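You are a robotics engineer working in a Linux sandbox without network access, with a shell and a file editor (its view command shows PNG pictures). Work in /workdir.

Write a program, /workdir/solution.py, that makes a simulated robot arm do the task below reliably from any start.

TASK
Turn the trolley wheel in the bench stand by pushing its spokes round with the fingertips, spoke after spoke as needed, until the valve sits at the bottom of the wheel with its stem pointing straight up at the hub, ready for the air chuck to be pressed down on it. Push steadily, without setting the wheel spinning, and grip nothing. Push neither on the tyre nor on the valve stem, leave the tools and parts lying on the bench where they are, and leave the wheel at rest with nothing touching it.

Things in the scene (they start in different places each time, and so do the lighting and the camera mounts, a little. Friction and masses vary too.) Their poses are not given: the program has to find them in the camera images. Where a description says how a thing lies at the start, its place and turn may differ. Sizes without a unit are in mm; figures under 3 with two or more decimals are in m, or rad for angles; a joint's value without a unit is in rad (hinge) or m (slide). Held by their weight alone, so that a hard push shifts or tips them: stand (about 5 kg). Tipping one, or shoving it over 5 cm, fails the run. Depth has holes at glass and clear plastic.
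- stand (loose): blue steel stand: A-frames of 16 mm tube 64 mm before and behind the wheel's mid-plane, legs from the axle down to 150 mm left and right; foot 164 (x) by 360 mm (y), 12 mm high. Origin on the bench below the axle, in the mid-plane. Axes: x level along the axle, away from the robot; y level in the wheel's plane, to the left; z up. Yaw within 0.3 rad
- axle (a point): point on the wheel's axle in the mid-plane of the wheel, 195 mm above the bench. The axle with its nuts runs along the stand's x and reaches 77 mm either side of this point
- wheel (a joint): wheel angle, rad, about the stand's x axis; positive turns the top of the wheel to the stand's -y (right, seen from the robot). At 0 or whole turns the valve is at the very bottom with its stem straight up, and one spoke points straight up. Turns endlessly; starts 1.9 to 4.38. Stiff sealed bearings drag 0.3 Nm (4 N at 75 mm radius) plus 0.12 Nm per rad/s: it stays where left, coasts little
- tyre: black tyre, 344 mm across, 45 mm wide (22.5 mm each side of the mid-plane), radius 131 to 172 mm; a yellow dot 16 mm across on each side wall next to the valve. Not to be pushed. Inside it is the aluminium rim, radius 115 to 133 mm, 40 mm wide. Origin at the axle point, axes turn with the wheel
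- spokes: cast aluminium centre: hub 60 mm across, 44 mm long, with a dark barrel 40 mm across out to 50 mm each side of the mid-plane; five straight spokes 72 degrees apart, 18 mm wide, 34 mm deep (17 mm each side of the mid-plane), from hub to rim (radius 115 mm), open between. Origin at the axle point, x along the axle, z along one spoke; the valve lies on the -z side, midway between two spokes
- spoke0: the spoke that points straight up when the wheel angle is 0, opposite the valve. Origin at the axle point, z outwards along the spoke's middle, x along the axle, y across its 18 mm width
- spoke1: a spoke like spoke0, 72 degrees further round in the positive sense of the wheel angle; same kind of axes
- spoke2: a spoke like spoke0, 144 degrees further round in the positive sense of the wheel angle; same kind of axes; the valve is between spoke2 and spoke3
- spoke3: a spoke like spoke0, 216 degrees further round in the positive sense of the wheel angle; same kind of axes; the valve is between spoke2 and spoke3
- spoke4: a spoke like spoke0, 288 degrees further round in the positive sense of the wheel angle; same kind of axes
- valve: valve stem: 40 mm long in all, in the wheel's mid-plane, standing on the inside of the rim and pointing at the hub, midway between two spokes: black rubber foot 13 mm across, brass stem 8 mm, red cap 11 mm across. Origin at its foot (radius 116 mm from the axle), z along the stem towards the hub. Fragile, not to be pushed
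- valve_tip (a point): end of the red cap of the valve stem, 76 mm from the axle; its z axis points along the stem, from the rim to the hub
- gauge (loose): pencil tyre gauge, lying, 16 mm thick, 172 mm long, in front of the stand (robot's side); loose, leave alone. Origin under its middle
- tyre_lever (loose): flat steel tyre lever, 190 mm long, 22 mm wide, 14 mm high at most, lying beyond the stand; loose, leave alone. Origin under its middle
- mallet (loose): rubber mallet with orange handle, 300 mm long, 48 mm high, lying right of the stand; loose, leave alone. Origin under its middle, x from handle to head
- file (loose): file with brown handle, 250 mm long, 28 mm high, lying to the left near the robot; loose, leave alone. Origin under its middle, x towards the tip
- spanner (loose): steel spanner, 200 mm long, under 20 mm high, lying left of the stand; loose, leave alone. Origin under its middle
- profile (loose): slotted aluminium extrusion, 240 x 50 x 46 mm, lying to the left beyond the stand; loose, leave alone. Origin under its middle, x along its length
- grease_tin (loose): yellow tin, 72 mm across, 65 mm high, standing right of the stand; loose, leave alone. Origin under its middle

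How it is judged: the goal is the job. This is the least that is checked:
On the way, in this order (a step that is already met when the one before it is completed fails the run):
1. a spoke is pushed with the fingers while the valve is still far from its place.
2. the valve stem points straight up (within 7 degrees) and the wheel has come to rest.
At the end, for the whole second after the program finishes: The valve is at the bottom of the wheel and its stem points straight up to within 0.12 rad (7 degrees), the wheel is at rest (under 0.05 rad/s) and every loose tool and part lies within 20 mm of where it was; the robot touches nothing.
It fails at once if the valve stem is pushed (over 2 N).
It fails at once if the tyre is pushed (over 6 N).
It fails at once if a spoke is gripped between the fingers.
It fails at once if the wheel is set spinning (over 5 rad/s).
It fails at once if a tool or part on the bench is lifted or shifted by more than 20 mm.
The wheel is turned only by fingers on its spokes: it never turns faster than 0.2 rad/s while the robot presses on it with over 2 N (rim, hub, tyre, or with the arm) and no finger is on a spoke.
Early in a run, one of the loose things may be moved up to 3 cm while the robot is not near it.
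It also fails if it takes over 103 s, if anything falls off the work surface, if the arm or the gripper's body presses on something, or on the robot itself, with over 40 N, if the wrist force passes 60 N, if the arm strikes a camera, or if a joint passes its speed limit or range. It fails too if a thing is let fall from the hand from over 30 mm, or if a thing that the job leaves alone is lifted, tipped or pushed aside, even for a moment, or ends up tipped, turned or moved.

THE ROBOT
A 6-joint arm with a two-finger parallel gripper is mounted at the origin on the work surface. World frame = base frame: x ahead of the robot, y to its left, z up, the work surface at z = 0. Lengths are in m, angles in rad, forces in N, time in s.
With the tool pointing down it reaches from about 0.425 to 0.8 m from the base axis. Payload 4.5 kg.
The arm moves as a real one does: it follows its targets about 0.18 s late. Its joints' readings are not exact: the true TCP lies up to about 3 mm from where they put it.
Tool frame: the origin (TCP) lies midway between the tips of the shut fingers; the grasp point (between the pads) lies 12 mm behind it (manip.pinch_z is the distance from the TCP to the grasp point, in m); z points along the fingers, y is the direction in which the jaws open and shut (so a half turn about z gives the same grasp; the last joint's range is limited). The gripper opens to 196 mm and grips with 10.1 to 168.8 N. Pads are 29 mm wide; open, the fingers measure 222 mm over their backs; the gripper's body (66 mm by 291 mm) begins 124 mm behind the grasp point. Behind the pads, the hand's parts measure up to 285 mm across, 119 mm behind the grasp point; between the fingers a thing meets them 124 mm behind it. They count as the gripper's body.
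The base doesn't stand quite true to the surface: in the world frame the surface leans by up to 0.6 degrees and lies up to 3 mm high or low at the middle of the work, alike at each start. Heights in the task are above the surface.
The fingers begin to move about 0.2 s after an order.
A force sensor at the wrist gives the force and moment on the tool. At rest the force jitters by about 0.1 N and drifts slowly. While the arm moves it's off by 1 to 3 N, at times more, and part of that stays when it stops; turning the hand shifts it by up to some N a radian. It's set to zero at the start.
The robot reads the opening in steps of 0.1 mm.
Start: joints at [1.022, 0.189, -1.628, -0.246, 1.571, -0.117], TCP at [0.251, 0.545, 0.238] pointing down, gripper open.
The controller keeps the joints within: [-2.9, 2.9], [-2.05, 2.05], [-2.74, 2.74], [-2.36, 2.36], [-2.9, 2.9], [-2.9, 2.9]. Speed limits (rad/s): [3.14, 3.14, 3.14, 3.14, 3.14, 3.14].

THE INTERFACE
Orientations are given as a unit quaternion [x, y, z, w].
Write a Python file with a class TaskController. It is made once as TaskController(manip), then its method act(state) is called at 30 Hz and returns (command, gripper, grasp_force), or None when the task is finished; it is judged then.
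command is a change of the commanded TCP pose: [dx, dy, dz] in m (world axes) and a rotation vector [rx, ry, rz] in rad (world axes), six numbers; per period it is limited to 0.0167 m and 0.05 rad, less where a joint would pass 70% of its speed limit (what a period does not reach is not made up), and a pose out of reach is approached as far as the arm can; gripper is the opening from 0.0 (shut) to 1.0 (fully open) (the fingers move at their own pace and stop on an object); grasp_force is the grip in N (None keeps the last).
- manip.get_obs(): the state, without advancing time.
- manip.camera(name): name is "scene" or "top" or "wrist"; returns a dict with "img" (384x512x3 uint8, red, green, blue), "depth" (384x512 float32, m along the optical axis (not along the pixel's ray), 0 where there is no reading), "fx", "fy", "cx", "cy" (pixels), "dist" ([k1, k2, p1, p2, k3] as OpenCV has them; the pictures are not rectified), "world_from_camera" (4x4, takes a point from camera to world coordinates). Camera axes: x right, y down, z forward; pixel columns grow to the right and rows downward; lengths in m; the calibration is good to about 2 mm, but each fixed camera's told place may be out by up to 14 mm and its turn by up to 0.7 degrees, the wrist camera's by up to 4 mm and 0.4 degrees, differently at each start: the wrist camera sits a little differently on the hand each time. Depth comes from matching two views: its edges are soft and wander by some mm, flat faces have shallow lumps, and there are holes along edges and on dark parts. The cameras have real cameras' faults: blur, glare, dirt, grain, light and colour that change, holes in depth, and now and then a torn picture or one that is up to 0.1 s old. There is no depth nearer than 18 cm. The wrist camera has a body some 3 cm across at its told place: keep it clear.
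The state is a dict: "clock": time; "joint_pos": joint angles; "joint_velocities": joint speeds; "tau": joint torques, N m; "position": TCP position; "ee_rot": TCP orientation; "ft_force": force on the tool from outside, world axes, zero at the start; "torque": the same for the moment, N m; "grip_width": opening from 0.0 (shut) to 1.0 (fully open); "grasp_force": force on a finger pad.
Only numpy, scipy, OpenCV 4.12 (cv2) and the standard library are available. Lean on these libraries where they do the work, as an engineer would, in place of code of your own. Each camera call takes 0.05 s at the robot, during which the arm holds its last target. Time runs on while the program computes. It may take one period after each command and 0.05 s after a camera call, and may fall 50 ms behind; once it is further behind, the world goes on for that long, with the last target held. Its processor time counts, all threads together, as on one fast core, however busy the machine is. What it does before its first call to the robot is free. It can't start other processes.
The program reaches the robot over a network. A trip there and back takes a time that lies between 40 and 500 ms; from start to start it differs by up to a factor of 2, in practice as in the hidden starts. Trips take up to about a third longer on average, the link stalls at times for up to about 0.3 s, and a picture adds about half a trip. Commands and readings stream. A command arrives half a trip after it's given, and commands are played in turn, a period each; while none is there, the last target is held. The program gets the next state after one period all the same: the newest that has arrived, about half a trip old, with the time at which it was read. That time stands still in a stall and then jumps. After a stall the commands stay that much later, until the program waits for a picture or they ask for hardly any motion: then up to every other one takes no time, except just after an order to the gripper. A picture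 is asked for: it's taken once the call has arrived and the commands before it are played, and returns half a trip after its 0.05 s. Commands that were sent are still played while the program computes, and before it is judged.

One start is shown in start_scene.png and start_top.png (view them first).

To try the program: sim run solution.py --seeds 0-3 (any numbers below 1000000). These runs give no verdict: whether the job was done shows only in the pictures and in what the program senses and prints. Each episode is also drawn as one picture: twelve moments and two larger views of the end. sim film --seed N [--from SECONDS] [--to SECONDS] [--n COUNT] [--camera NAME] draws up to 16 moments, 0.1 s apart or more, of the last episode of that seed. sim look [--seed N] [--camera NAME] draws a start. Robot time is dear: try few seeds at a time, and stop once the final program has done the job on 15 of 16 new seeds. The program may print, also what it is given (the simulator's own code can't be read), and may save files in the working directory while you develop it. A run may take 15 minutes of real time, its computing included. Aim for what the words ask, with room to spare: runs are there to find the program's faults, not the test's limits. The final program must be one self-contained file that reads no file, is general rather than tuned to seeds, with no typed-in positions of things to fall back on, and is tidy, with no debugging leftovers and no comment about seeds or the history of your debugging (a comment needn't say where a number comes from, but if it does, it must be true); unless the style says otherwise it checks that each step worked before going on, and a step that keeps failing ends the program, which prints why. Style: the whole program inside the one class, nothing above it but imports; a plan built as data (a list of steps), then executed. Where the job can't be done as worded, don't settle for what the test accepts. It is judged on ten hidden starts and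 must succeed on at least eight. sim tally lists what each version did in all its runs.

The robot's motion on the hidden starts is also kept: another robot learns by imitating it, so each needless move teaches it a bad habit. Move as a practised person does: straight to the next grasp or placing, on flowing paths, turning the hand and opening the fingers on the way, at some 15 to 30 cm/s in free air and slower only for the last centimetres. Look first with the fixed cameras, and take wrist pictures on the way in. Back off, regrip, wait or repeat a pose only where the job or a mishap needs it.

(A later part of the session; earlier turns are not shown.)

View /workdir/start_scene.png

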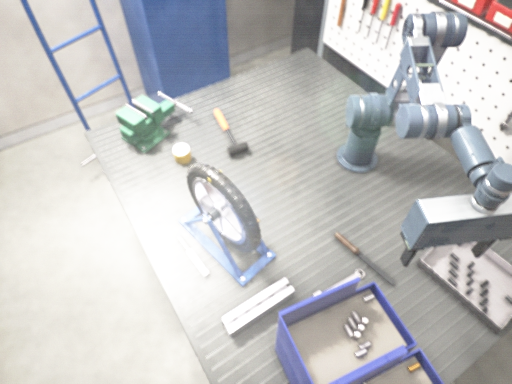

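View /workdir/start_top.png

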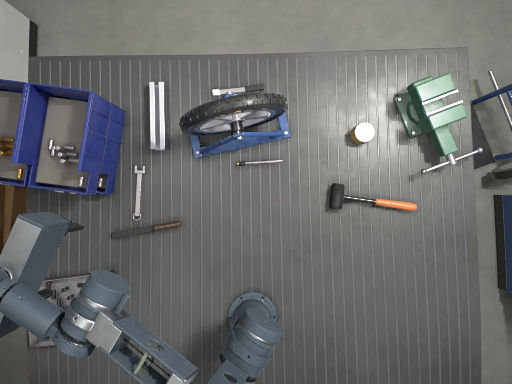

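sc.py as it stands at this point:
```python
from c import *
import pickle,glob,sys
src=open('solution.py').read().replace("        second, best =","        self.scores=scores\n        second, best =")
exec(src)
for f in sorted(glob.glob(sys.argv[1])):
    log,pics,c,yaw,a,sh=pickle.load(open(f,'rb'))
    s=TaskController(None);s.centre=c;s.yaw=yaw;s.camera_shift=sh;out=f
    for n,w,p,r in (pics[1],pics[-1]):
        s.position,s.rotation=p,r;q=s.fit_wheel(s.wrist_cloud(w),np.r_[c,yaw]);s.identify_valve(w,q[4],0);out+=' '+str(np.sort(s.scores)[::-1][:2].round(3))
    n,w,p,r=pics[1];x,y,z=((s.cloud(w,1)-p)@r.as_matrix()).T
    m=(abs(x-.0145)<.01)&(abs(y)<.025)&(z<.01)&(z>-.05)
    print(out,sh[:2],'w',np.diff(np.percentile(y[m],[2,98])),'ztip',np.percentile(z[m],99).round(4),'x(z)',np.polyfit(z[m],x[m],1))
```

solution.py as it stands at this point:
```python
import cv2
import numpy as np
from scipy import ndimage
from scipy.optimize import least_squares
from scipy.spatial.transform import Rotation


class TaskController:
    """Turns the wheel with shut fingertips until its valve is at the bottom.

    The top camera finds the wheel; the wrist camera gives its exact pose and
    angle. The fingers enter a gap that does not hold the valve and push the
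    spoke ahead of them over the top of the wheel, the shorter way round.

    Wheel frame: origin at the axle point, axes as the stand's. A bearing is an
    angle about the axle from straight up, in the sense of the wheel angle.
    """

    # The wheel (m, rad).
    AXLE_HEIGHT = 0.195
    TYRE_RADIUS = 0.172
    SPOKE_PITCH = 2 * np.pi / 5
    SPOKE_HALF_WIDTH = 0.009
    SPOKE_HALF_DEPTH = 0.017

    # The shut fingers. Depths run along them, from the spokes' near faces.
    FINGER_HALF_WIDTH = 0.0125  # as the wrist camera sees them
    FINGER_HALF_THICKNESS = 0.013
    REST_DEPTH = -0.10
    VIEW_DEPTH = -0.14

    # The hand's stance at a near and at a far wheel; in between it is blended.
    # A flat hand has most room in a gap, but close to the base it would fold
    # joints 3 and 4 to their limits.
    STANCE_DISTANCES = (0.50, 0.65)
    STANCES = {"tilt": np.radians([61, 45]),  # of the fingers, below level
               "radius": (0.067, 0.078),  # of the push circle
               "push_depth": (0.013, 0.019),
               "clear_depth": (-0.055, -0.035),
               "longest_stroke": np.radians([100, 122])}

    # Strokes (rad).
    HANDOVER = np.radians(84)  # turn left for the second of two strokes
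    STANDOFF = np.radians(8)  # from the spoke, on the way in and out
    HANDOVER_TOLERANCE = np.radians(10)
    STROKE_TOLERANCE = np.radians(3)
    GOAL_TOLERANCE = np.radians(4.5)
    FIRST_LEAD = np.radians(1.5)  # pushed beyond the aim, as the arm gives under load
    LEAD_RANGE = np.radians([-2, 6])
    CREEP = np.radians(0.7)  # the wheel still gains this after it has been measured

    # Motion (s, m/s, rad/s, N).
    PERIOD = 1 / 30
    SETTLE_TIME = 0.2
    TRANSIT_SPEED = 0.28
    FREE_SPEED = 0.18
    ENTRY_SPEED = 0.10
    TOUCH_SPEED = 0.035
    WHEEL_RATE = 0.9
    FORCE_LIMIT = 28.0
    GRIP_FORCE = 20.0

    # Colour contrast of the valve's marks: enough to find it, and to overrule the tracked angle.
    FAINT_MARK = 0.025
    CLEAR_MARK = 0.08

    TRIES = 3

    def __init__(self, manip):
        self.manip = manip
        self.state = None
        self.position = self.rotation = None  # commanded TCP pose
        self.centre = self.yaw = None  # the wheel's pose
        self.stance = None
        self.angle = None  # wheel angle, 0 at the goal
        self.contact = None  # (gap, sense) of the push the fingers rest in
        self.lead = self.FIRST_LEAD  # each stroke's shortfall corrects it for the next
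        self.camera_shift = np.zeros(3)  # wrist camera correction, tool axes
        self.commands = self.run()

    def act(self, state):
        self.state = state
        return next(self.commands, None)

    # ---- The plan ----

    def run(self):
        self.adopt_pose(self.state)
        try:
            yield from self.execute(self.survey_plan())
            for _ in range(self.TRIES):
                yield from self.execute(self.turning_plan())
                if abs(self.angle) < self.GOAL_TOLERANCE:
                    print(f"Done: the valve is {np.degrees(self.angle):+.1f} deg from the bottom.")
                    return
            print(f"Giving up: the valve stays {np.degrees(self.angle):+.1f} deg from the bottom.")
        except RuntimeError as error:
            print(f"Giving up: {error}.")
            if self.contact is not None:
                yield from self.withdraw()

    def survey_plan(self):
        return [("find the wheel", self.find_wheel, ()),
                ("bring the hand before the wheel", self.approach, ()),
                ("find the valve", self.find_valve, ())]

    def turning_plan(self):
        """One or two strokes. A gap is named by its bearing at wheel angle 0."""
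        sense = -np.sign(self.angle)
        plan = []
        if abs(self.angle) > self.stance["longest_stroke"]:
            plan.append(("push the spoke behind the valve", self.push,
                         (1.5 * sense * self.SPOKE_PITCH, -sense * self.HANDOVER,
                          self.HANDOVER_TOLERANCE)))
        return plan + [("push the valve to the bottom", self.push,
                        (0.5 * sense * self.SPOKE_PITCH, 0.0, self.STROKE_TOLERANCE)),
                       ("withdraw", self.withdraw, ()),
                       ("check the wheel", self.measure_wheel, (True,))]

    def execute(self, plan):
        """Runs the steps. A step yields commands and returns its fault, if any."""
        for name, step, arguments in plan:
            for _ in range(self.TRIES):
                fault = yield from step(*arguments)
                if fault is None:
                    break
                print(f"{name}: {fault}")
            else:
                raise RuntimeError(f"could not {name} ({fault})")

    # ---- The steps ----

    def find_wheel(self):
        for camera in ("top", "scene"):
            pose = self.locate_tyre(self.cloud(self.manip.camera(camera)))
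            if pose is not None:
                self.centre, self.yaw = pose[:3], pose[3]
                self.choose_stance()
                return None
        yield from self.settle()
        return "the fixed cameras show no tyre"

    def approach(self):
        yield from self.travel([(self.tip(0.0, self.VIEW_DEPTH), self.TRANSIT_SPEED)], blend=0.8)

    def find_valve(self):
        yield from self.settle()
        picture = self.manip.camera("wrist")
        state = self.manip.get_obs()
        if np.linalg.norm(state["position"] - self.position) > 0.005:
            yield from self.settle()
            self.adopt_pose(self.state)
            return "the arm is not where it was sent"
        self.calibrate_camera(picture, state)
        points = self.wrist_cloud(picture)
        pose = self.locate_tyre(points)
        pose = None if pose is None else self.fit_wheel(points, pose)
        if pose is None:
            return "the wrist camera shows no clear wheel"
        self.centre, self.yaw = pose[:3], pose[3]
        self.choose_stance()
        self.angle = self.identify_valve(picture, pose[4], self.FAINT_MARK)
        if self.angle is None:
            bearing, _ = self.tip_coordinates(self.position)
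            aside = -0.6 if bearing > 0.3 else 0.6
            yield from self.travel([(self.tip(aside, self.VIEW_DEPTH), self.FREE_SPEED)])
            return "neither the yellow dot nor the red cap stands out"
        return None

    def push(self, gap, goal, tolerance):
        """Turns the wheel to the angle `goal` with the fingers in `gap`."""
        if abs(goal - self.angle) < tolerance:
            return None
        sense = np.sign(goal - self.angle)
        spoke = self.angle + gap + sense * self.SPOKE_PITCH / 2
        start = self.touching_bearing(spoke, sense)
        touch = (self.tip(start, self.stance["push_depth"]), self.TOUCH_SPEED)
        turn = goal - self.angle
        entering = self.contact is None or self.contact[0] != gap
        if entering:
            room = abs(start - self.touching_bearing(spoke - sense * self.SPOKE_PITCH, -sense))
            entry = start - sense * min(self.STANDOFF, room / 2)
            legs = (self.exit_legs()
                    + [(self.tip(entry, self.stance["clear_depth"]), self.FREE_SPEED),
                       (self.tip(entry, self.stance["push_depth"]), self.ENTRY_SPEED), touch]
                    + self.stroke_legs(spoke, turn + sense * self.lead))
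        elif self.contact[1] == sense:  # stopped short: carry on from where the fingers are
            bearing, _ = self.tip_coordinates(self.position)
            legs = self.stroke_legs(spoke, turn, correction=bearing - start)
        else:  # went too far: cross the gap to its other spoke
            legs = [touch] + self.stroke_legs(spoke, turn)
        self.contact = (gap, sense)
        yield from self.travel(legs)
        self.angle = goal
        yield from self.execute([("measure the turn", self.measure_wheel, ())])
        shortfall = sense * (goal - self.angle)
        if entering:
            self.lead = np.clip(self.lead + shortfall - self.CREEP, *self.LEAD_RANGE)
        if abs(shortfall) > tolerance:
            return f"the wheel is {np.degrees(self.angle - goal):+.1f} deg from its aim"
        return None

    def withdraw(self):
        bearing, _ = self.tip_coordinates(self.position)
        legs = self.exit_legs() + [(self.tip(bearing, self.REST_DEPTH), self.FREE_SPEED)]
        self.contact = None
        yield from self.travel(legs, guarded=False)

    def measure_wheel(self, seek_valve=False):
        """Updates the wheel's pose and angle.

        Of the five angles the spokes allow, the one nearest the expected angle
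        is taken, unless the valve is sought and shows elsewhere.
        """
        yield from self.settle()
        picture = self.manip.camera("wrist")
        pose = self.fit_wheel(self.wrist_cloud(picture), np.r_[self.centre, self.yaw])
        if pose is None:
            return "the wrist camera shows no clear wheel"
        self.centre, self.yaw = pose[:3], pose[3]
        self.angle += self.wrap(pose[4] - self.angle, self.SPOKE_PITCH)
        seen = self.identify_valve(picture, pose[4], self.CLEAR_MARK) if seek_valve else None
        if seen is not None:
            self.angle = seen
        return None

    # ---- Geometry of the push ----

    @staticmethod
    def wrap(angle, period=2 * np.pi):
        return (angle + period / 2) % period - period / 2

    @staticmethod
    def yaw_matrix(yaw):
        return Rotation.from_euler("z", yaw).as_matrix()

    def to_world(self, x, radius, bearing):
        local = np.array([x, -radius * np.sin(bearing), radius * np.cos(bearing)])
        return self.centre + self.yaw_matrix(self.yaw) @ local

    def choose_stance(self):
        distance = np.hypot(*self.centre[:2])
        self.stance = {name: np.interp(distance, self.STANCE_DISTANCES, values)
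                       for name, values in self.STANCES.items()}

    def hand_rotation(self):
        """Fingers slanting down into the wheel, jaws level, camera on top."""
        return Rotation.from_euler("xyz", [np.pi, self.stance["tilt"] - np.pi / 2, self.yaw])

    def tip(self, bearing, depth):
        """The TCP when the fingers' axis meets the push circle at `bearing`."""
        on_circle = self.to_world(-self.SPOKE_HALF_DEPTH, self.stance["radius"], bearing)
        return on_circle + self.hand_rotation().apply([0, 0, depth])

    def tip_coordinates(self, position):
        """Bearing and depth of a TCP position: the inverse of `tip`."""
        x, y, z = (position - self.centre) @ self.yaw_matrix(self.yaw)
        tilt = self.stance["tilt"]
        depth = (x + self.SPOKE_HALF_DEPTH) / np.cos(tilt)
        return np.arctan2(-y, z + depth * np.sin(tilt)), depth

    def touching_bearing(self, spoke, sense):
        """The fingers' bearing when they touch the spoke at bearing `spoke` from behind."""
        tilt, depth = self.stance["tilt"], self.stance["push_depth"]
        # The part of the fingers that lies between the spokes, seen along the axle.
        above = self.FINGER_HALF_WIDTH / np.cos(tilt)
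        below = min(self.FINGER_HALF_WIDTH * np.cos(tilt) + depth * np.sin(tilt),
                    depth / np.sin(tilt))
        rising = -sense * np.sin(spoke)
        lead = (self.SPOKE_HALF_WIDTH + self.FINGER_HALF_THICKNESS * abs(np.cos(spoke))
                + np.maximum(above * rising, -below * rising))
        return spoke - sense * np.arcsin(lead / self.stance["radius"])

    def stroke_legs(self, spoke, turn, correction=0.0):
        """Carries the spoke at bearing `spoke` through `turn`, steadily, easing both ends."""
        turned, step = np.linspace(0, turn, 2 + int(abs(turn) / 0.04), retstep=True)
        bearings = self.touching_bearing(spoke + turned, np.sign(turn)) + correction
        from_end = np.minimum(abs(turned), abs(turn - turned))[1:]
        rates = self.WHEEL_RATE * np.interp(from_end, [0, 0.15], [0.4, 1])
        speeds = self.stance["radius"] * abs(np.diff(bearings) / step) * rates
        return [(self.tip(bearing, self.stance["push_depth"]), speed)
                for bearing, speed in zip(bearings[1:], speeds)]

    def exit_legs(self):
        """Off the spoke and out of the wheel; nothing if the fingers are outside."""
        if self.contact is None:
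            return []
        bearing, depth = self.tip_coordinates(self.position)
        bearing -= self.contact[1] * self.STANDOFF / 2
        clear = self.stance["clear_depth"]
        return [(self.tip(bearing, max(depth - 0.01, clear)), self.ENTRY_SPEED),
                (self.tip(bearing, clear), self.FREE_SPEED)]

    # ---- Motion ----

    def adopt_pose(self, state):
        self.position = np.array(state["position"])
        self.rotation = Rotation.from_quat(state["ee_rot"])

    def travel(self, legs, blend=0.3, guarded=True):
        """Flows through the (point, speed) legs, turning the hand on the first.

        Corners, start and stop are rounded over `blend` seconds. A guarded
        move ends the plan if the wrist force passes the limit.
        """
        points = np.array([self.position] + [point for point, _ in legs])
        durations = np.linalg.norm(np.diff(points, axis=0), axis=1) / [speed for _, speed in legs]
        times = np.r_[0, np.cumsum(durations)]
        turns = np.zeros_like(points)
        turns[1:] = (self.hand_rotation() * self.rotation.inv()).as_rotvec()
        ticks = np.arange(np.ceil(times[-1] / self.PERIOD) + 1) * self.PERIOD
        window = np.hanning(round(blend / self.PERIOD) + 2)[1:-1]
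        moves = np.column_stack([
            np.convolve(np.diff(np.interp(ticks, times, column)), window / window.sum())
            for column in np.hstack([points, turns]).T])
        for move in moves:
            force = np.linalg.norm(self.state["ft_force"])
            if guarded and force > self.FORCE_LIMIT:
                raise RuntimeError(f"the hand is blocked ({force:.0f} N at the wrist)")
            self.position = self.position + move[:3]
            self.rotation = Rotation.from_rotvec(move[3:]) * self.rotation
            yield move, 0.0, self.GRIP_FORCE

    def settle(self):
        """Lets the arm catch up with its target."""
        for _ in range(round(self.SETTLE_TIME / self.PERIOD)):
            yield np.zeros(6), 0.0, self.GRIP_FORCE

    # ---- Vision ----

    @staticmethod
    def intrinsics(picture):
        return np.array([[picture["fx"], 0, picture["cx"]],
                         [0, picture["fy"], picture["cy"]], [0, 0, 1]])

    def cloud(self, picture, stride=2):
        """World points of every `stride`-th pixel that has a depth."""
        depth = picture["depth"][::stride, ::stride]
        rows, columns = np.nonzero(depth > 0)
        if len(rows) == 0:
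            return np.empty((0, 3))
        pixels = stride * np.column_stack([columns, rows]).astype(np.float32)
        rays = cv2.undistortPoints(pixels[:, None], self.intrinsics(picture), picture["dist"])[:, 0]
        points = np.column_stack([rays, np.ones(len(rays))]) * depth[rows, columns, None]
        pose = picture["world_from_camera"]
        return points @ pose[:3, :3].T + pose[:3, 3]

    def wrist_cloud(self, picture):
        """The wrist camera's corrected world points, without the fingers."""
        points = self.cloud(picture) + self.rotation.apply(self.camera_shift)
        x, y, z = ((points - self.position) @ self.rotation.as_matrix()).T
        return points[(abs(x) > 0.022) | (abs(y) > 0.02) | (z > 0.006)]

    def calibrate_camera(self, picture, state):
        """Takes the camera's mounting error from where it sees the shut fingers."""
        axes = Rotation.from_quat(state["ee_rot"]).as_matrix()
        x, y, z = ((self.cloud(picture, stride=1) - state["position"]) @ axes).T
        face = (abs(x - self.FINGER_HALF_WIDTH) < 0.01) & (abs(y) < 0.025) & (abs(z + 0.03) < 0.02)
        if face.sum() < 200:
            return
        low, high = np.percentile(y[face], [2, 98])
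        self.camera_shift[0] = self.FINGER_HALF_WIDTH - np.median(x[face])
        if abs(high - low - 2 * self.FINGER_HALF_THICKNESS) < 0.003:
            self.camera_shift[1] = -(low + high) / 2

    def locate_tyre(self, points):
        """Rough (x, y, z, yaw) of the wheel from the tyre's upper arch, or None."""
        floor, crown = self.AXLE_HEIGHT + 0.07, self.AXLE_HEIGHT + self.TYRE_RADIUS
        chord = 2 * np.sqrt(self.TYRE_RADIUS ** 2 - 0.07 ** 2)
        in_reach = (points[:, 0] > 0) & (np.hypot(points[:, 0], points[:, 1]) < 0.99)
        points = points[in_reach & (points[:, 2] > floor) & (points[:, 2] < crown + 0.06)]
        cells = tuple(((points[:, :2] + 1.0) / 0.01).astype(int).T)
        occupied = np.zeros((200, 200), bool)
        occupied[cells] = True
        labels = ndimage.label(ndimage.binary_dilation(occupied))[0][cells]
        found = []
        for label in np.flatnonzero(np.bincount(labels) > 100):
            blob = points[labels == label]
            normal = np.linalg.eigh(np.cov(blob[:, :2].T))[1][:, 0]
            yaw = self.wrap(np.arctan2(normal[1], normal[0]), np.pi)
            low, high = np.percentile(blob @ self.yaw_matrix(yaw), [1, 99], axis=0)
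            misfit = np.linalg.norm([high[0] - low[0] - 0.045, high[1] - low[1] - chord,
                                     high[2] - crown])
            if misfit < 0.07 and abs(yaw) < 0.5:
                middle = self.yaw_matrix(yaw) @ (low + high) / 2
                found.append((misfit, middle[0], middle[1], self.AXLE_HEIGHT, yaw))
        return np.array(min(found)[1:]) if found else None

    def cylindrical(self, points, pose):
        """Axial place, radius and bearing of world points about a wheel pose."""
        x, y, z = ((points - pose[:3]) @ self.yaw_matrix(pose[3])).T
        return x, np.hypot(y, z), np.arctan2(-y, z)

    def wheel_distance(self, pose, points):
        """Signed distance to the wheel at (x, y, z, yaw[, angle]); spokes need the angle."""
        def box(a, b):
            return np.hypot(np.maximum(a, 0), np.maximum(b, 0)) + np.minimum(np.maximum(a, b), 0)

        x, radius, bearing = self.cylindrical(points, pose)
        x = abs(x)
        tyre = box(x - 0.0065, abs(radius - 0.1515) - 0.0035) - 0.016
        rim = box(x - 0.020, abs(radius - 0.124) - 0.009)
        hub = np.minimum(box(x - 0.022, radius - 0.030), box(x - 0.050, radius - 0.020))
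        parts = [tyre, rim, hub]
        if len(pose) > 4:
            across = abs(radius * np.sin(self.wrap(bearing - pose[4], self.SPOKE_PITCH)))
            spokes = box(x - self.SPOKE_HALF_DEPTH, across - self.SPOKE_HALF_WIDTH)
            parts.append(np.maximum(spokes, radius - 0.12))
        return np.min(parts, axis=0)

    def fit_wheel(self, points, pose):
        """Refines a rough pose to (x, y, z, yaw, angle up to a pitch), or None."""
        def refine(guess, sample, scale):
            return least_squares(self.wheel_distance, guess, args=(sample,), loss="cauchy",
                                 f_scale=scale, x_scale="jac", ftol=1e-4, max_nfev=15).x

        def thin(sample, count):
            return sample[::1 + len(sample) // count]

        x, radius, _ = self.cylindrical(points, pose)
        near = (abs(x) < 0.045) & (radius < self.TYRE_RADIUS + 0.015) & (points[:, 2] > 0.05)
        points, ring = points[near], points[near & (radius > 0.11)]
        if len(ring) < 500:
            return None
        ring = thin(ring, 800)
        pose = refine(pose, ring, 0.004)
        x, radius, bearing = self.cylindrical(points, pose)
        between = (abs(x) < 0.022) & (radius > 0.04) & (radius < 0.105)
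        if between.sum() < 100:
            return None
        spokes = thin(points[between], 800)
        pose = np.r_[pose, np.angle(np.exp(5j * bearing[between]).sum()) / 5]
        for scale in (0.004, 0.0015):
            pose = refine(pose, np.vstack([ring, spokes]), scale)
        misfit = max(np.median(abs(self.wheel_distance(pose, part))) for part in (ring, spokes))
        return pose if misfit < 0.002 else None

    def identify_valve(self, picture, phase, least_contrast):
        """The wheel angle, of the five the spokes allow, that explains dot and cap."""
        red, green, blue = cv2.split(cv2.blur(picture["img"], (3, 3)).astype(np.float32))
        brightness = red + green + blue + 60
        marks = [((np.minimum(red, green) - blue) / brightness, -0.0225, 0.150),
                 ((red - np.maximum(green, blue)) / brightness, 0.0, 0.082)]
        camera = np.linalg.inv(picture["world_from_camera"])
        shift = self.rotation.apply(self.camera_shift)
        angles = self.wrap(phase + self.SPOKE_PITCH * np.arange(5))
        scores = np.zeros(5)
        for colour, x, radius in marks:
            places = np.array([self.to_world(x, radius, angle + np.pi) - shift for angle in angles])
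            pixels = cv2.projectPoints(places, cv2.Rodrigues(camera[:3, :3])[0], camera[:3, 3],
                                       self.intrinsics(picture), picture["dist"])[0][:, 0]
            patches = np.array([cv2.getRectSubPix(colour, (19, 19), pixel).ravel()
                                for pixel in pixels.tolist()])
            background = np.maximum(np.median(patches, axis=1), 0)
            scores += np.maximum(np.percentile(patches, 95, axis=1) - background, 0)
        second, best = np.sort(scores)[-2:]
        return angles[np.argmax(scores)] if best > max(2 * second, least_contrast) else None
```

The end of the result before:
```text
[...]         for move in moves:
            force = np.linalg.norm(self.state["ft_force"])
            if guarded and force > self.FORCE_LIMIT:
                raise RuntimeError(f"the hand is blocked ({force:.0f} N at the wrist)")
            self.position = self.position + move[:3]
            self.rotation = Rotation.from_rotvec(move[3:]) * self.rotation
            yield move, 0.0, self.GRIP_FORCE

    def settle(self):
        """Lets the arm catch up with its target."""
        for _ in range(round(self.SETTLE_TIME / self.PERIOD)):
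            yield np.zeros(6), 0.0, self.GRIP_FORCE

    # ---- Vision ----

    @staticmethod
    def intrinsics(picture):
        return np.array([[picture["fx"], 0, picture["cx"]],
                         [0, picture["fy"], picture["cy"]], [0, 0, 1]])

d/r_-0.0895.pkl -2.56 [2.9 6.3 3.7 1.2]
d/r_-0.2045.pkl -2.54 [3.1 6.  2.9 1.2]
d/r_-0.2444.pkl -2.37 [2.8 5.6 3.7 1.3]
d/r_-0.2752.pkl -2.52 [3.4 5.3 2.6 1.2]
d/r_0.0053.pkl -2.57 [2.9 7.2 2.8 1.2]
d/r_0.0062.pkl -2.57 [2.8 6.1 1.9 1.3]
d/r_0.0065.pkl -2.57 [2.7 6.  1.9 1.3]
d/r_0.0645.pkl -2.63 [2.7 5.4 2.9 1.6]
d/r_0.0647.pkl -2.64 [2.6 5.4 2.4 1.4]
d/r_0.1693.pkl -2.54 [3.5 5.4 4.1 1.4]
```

```bash
cd /workdir; sim run solution.py --seeds 2000-2015 | grep -v printed
```

```text
seed 2000: ran (15.68 s, 0.05 s of it while the program computed)
  peaks (forces smoothed over 0.04 s; joint_speed as a share of its limit): {'wrist_N': 8.89, 'joint_speed': 0.27}
    Done: the valve is -1.8 deg from the bottom.
seed 2001: ran (15.75 s)
  peaks (forces smoothed over 0.04 s; joint_speed as a share of its limit): {'wrist_N': 8.87, 'joint_speed': 0.32}
    Done: the valve is +0.1 deg from the bottom.
seed 2002: ran (14.88 s)
  peaks (forces smoothed over 0.04 s; joint_speed as a share of its limit): {'wrist_N': 9.27, 'joint_speed': 0.22}
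    Done: the valve is +0.8 deg from the bottom.
seed 2003: ran (13.83 s, 0.05 s of it while the program computed)
  peaks (forces smoothed over 0.04 s; joint_speed as a share of its limit): {'wrist_N': 11.3, 'joint_speed': 0.32}
    Done: the valve is -0.7 deg from the bottom.
seed 2004: ran (16.69 s, 0.05 s of it while the program computed)
  peaks (forces smoothed over 0.04 s; joint_speed as a share of its limit): {'wrist_N': 9.73, 'joint_speed': 0.32}
    find the valve: neither the yellow dot nor the red cap stands out
    Done: the valve is -0.7 deg from the bottom.
seed 2005: ran (11.66 s, 0.05 s of it while the program computed)
  peaks (forces smoothed over 0.04 s; joint_speed as a share of its limit): {'wrist_N': 8.98, 'joint_speed': 0.31}
    Done: the valve is +1.2 deg from the bottom.
seed 2006: ran (15.08 s)
  peaks (forces smoothed over 0.04 s; joint_speed as a share of its limit): {'wrist_N': 9.11, 'joint_speed': 0.21}
    Done: the valve is +0.2 deg from the bottom.
seed 2007: ran (15.73 s, 0.06 s of it while the program computed)
  peaks (forces smoothed over 0.04 s; joint_speed as a share of its limit): {'wrist_N': 9.53, 'joint_speed': 0.26}
    Done: the valve is -0.5 deg from the bottom.
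seed 2008: ran (15.07 s)
  peaks (forces smoothed over 0.04 s; joint_speed as a share of its limit): {'wrist_N': 9.68, 'joint_speed': 0.27}
    Done: the valve is +1.2 deg from the bottom.
seed 2009: ran (15.17 s, 0.05 s of it while the program computed)
  peaks (forces smoothed over 0.04 s; joint_speed as a share of its limit): {'wrist_N': 9.93, 'joint_speed': 0.26}
    Done: the valve is -0.1 deg from the bottom.
seed 2010: ran (14.06 s)
  peaks (forces smoothed over 0.04 s; joint_speed as a share of its limit): {'wrist_N': 10.63, 'joint_speed': 0.32}
    Done: the valve is -0.9 deg from the bottom.
seed 2011: ran (15.32 s)
  peaks (forces smoothed over 0.04 s; joint_speed as a share of its limit): {'wrist_N': 9.35, 'joint_speed': 0.33}
    Done: the valve is -0.1 deg from the bottom.
seed 2012: ran (15.38 s)
  peaks (forces smoothed over 0.04 s; joint_speed as a share of its limit): {'wrist_N': 9.33, 'joint_speed': 0.32}
    Done: the valve is -0.6 deg from the bottom.
seed 2013: ran (15.25 s, 0.05 s of it while the program computed)
  peaks (forces smoothed over 0.04 s; joint_speed as a share of its limit): {'wrist_N': 10.54, 'joint_speed': 0.32}
    Done: the valve is -0.7 deg from the bottom.
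seed 2014: ran (14.9 s)
  peaks (forces smoothed over 0.04 s; joint_speed as a share of its limit): {'wrist_N': 10.39, 'joint_speed': 0.25}
    find the valve: neither the yellow dot nor the red cap stands out
    Done: the valve is +2.0 deg from the bottom.
seed 2015: ran (14.44 s)
  peaks (forces smoothed over 0.04 s; joint_speed as a share of its limit): {'wrist_N': 10.33, 'joint_speed': 0.22}
    Done: the valve is -0.6 deg from the bottom.
seed 2000 drawn, picture: /workdir/pics/film_92_2000.png
seed 2001 drawn, picture: /workdir/pics/film_92_2001.png
seed 2002 drawn, picture: /workdir/pics/film_92_2002.png
seed 2003 drawn, picture: /workdir/pics/film_92_2003.png
seed 2004 drawn, picture: /workdir/pics/film_92_2004.png
seed 2005 drawn, picture: /workdir/pics/film_92_2005.png
seed 2006 drawn, picture: /workdir/pics/film_92_2006.png
seed 2007 drawn, picture: /workdir/pics/film_92_2007.png
seed 2008 drawn, picture: /workdir/pics/film_92_2008.png
seed 2009 drawn, picture: /workdir/pics/film_92_2009.png
seed 2010 drawn, picture: /workdir/pics/film_92_2010.png
seed 2011 drawn, picture: /workdir/pics/film_92_2011.png
seed 2012 drawn, picture: /workdir/pics/film_92_2012.png
seed 2013 drawn, picture: /workdir/pics/film_92_2013.png
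seed 2014 drawn, picture: /workdir/pics/film_92_2014.png
seed 2015 drawn, picture: /workdir/pics/film_92_2015.png
16 run
```

```bash
cd /workdir; mv d/r_* old/; (cat dbg.py; printf "    def turning_plan(s):\n        raise RuntimeError('look only')\n") > inj.py; sim run inj.py --seeds 2004,2014 | grep -e valve -e top;  python sc.py 'd/r_*' | cut -c1-60; python - <<'E'
import pickle,cv2,numpy as np,glob
f=lambda p:cv2.resize(p[1]['img'][90:280,70:410,::-1],None,fx=2,fy=2,interpolation=cv2.INTER_CUBIC)
cv2.imwrite('a.png',np.vstack([np.hstack([f(p) for p in pickle.load(open(g,'rb'))[1][-2:]]) for g in sorted(glob.glob('d/r_*'))]))
ims=[cv2.imread('pics/film_92_%d.png'%s)[760:1000,:600] for s in range(2000,2016)]
cv2.imwrite('b.png',cv2.resize(np.vstack([np.hstack(ims[i:i+4]) for i in range(0,16,4)]),None,fx=.8,fy=.8))
E
sim film --seed 2002 --from 4 --to 15 --n 12 --camera wrist
```

View /workdir/a.png

View /workdir/b.png

```text
    top t=0.0 [ 0.5377 -0.0878  0.195 ] 0.1039 None track [-0.0125  0.0022 -0.0027]
    valve t=4.4 [ 0.5379 -0.0906  0.1923] 0.1050 None track [-2.1516 26.2084 10.7186]
    find the valve: neither the yellow dot nor the red cap stands out
    valve t=4.7 [ 0.5377 -0.0912  0.192 ] 0.1036 -172.97 track [0.0929 0.2788 0.5919]
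    top t=0.0 [0.6291 0.129  0.195 ] 0.0424 None track [-0.0037  0.0149  0.0161]
    valve t=3.8 [0.6309 0.1416 0.1916] 0.0205 None track [-1.1676 21.7359 13.6556]
    find the valve: neither the yellow dot nor the red cap stands out
    valve t=4.0 [0.6307 0.1409 0.1915] 0.0198 -138.38 track [0.0769 0.379  0.6118]
d/r_0.0198.pkl [0.024 0.   ] [0.106 0.   ] [-0.0022  0.0004]
d/r_0.1036.pkl [0. 0.] [0.102 0.   ] [-0.0027  0.0035] w [0.
picture: /workdir/pics/part_0_2002.png
```

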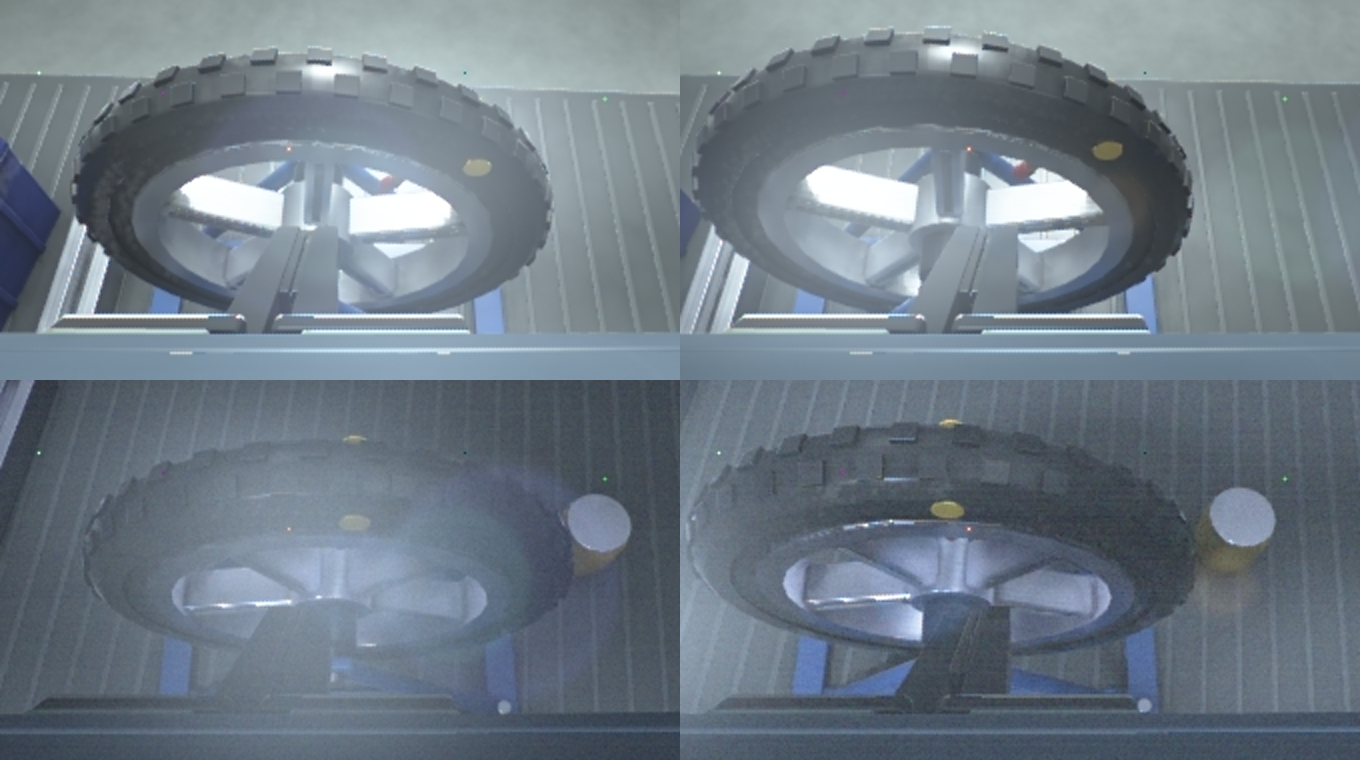

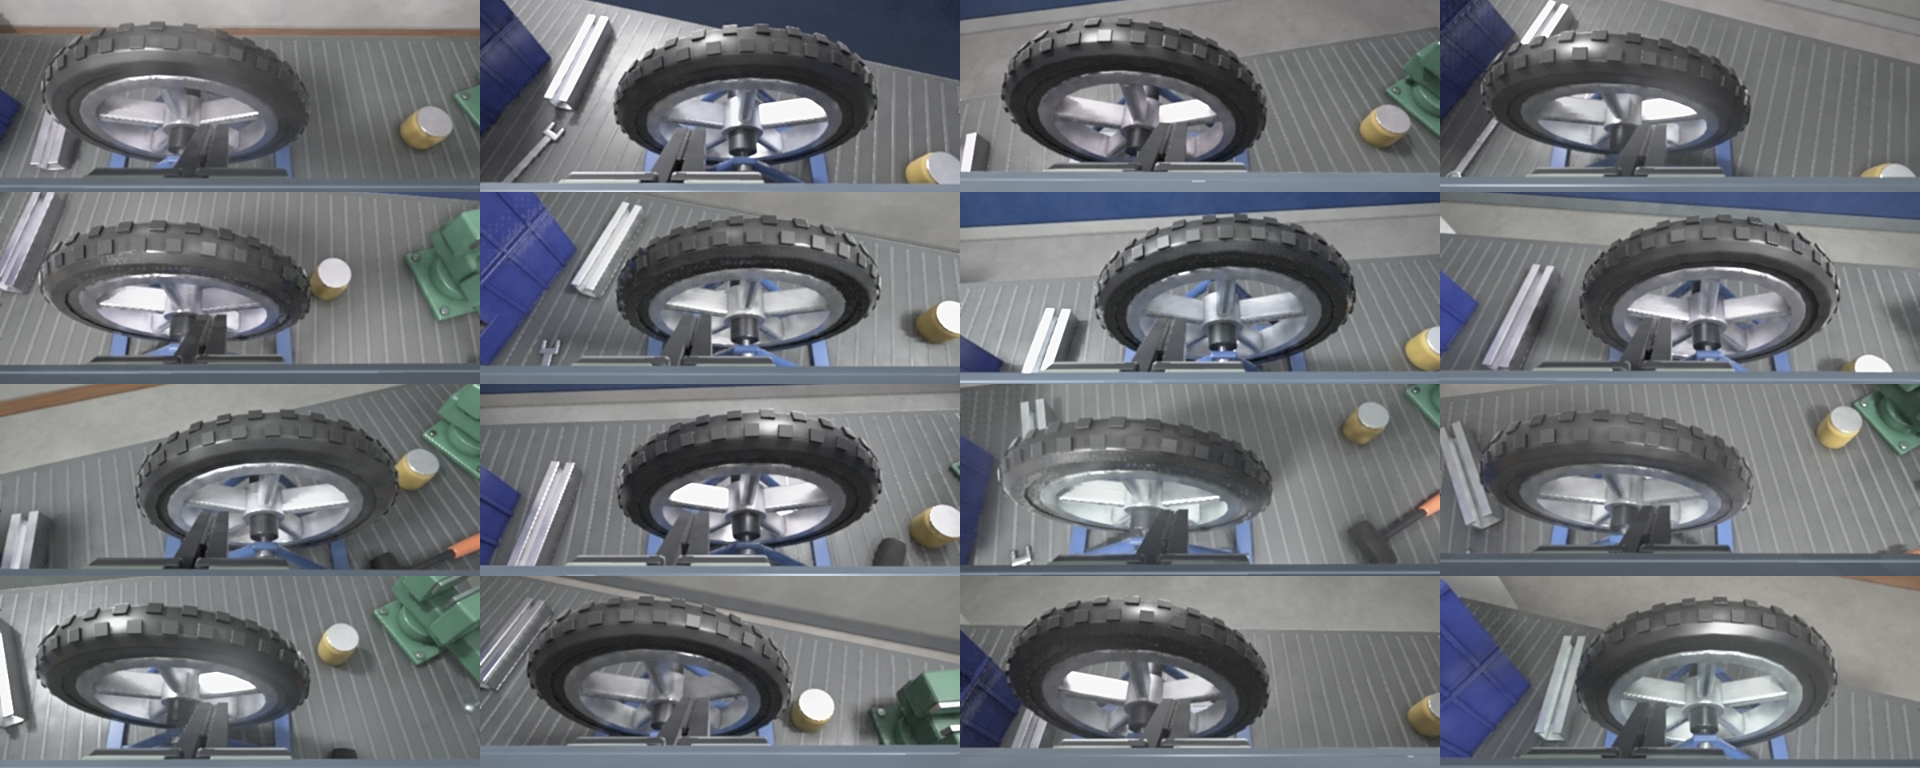

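```bash
cd /workdir; python - <<'E'
s=open('solution.py').read()
i=s.index("    def identify_valve")
s=s[:i]+'''    def identify_valve(self, picture, phase, least_contrast):
        """The wheel angle, of the five the spokes allow, that explains dot and cap, or None.

        A mark counts by how far its colour exceeds that to both sides of it,
        so that glare and colour casts cancel.
        """
        red, green, blue = cv2.split(cv2.blur(picture["img"].astype(np.float32), (5, 3)))
        brightness = red + green + blue + 60
        yellowness = (np.minimum(red, green) - blue) / brightness
        redness = np.maximum(red - np.maximum(green, blue), 0) / brightness
        camera = np.linalg.inv(picture["world_from_camera"])
        shift = self.rotation.apply(self.camera_shift)
        angles = self.wrap(phase + self.SPOKE_PITCH * np.arange(5))
        scores = np.zeros(5)
        for colour, x, radius in ((yellowness, -0.024, 0.150), (redness, 0.0, 0.082)):
            places = np.array([self.to_world(x, radius, angle + np.pi + aside) - shift
                               for aside in (-0.28, 0, 0.28) for angle in angles])
            pixels = cv2.projectPoints(places, cv2.Rodrigues(camera[:3, :3])[0], camera[:3, 3],
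                                       self.intrinsics(picture), picture["dist"])[0][:, 0]
            before, mark, after = np.reshape(
                [np.percentile(cv2.getRectSubPix(colour, (9, 9), pixel), 85)
                 for pixel in pixels.tolist()], (3, 5))
            scores += np.maximum(mark - np.maximum(before, after), 0)
        second, best = np.sort(scores)[-2:]
        return angles[np.argmax(scores)] if best > max(2 * second, least_contrast) else None
'''
open('solution.py','w').write(s)
E
python sc.py '*/r_*' | cut -c1-48
```

```text
d/r_0.0198.pkl [0.071 0.003] [0.113 0.   ] [-0.0
d/r_0.1036.pkl [0.042 0.   ] [0.15  0.004] [-0.0
old/r_-0.0269.pkl [0.394 0.001] [0.001 0.   ] [-
old/r_-0.0701.pkl [0.327 0.007] [0.02  0.009] [-
old/r_-0.0895.pkl [0.296 0.   ] [0.005 0.005] [0
old/r_-0.1615.pkl [0.233 0.002] [0.002 0.   ] [-
old/r_-0.2045.pkl [0.334 0.002] [0.004 0.002] [0
old/r_-0.2440.pkl [0.331 0.004] [0.002 0.   ] [-
old/r_-0.2444.pkl [0.331 0.005] [0. 0.] [-0.0021
old/r_-0.2467.pkl [0.222 0.006] [0.006 0.004] [0
old/r_-0.2752.pkl [0.168 0.   ] [0.024 0.   ] [0
old/r_-0.2804.pkl [0.233 0.001] [0. 0.] [0.0029 
old/r_-0.2850.pkl [0.269 0.007] [0.009 0.005] [-
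old/r_0.0053.pkl [0.277 0.   ] [0.003 0.003] [0.
old/r_0.0062.pkl [0.279 0.   ] [0.003 0.   ] [0.
old/r_0.0065.pkl [0.273 0.   ] [0.002 0.   ] [0.
old/r_0.0549.pkl [0.327 0.001] [0.001 0.001] [-0
old/r_0.0645.pkl [0.04  0.005] [0.007 0.   ] [-0
old/r_0.0647.pkl [0.04  0.005] [0.001 0.   ] [-0
old/r_0.0658.pkl [0.041 0.004] [0.047 0.007] [-0
old/r_0.1256.pkl [0.166 0.003] [0.008 0.   ] [-0
old/r_0.1693.pkl [0.09  0.001] [0.002 0.001] [-0
old/r_0.1714.pkl [0.209 0.005] [0.003 0.002] [-0
old/r_0.1971.pkl [0.274 0.   ] [0. 0.] [-0.0038 
old/r_0.2745.pkl [0.39  0.009] [0.011 0.006] [0.
```

```bash
cd /workdir; sed -i 's/FAINT_MARK = 0.025/FAINT_MARK = 0.02/' solution.py; sim run solution.py --seeds 3000-3015 > final.txt; grep -v -e printed -e drawn final.txt | sed 's/peaks (.*): //'; python - <<'E'
import cv2,numpy as np,glob
F=[glob.glob('pics/film_*_%d.png'%s)[0] for s in range(3000,3016)]
ims=[cv2.imread(f)[760:1000,:600] for f in F]
cv2.imwrite('b.png',cv2.resize(np.vstack([np.hstack(ims[i:i+4]) for i in range(0,16,4)]),None,fx=.8,fy=.8))
E
sim film --seed 3001 --from 4 --to 14 --n 12 --camera wrist | tee f.txt; cp $(cut -d' ' -f2 f.txt) a.png; sim tally
```

View /workdir/b.png

View /workdir/a.png

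```text
seed 3000: ran (14.7 s, 0.05 s of it while the program computed)
  {'wrist_N': 10.97, 'joint_speed': 0.27}
    Done: the valve is +1.4 deg from the bottom.
seed 3001: ran (13.84 s)
  {'wrist_N': 9.22, 'joint_speed': 0.29}
    Done: the valve is +1.9 deg from the bottom.
seed 3002: ran (14.79 s)
  {'wrist_N': 10.41, 'joint_speed': 0.3}
    Done: the valve is +1.7 deg from the bottom.
seed 3003: ran (13.92 s)
  {'wrist_N': 9.51, 'joint_speed': 0.24}
    Done: the valve is +1.5 deg from the bottom.
seed 3004: ran (15.17 s)
  {'wrist_N': 9.41, 'joint_speed': 0.23}
    Done: the valve is -1.0 deg from the bottom.
seed 3005: ran (14.42 s)
  {'wrist_N': 9.44, 'joint_speed': 0.25}
    Done: the valve is -0.2 deg from the bottom.
seed 3006: ran (13.95 s)
  {'wrist_N': 9.36, 'joint_speed': 0.3}
    Done: the valve is -0.0 deg from the bottom.
seed 3007: ran (15.57 s)
  {'wrist_N': 9.43, 'joint_speed': 0.24}
    Done: the valve is -0.3 deg from the bottom.
seed 3008: ran (11.92 s, 0.05 s of it while the program computed)
  {'wrist_N': 9.38, 'joint_speed': 0.21}
    Done: the valve is -0.7 deg from the bottom.
seed 3009: ran (15.05 s)
  {'wrist_N': 9.54, 'joint_speed': 0.3}
    Done: the valve is +0.1 deg from the bottom.
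seed 3010: ran (15.53 s)
  {'wrist_N': 9.58, 'joint_speed': 0.22}
    Done: the valve is +0.0 deg from the bottom.
seed 3011: ran (15.82 s)
  {'wrist_N': 8.93, 'joint_speed': 0.32}
    Done: the valve is +0.9 deg from the bottom.
seed 3012: ran (15.27 s)
  {'wrist_N': 9.31, 'joint_speed': 0.32}
    Done: the valve is -0.9 deg from the bottom.
seed 3013: ran (14.55 s)
  {'wrist_N': 9.66, 'joint_speed': 0.34}
    Done: the valve is -0.1 deg from the bottom.
seed 3014: ran (15.67 s, 0.05 s of it while the program computed)
  {'wrist_N': 8.63, 'joint_speed': 0.35}
    Done: the valve is +0.8 deg from the bottom.
seed 3015: ran (15.58 s)
  {'wrist_N': 9.29, 'joint_speed': 0.26}
    Done: the valve is -0.0 deg from the bottom.
16 run
picture: /workdir/pics/part_1_3001.png
version 1, probe.py: 6 runs, on seeds 0-5; peak wrist force 0 N, highest fall 0 mm, largest shift of a thing to be left alone 0 mm
version 2, probe2.py: 1 runs, on seeds 1; peak wrist force 15 N, highest fall 0 mm, largest shift of a thing to be left alone 0 mm
version 3, dbg.py: 3 runs, on seeds 0-2; peak wrist force 12 N, highest fall 0 mm, largest shift of a thing to be left alone 0 mm
version 4, dbg.py: 6 runs, on seeds 3-8; peak wrist force 12 N, highest fall 0 mm, largest shift of a thing to be left alone 0 mm
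version 5, probe3.py: 46 runs, on seeds 100-129; peak wrist force 0 N, highest fall 0 mm, largest shift of a thing to be left alone 0 mm
version 6, dbg.py: 4 runs, on seeds 112-115; peak wrist force 10 N, highest fall 0 mm, largest shift of a thing to be left alone 0 mm
version 7, dbg.py: 6 runs, on seeds 9-10,100,108,110,113; peak wrist force 10 N, highest fall 0 mm, largest shift of a thing to be left alone 0 mm
version 8, inj.py: 1 runs, on seeds 110; peak wrist force 9 N, highest fall 0 mm, largest shift of a thing to be left alone 0 mm
version 9, dbg.py: 3 runs, on seeds 4,110,113; peak wrist force 10 N, highest fall 0 mm, largest shift of a thing to be left alone 0 mm
version 10, solution.py: 16 runs, on seeds 2000-2015; peak wrist force 11 N, highest fall 0 mm, largest shift of a thing to be left alone 0 mm
version 11, inj.py: 2 runs, on seeds 2004,2014; peak wrist force 2 N, highest fall 0 mm, largest shift of a thing to be left alone 0 mm
version 12, solution.py as it stands: 16 runs, on seeds 3000-3015; peak wrist force 11 N, highest fall 0 mm, largest shift of a thing to be left alone 0 mm
```

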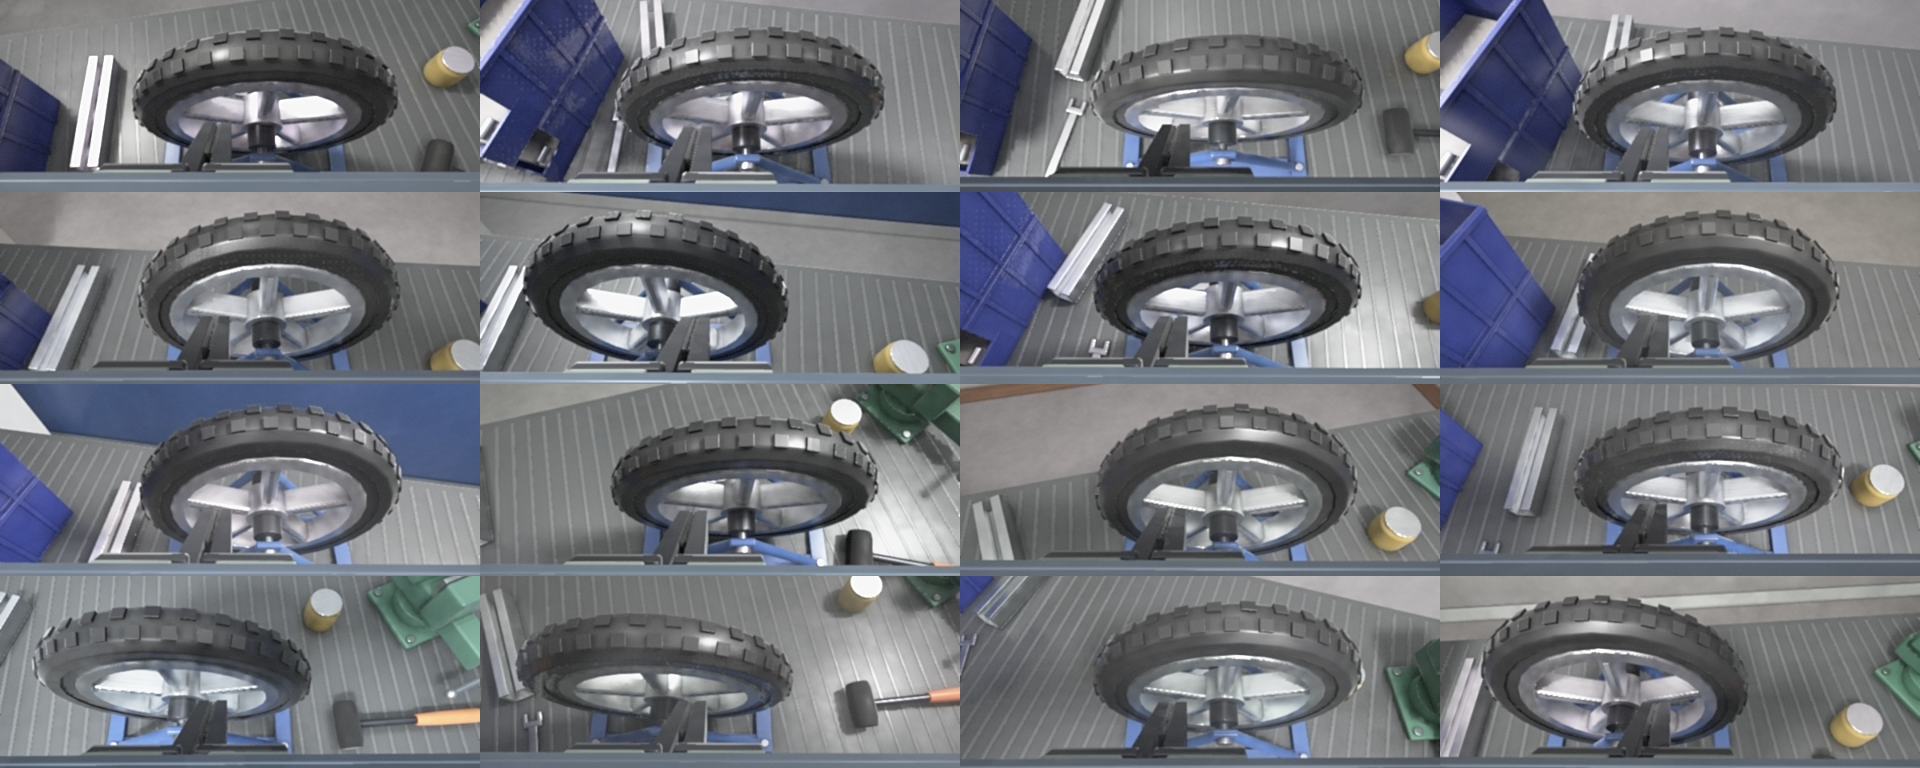

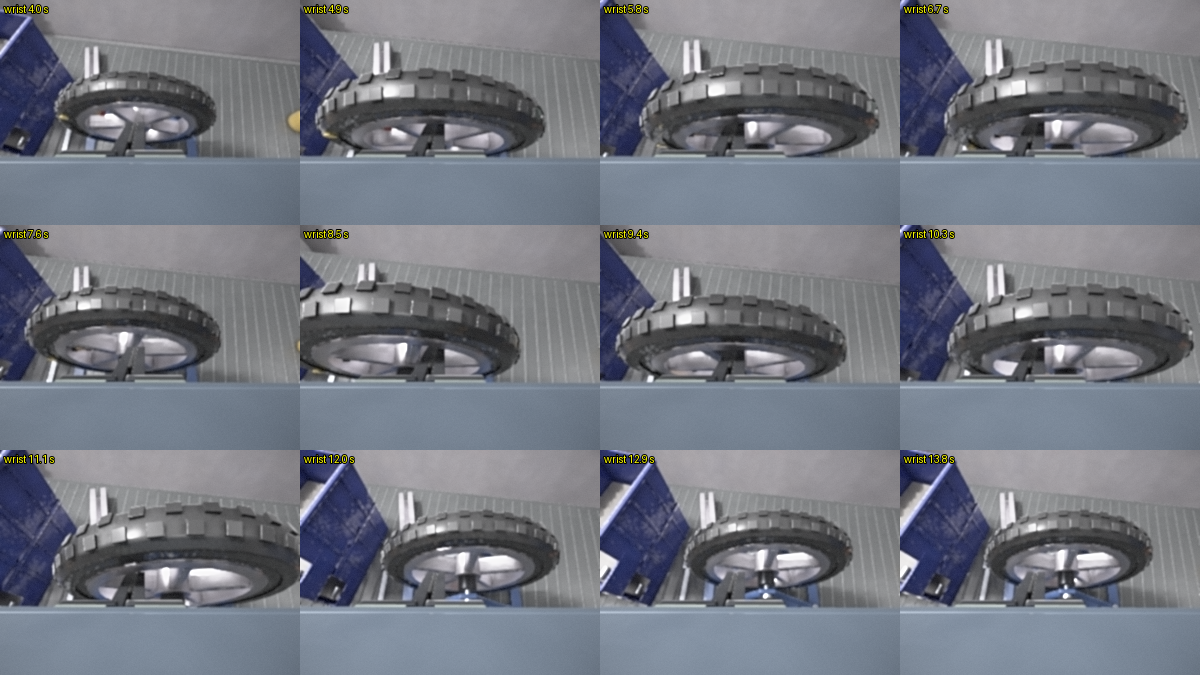

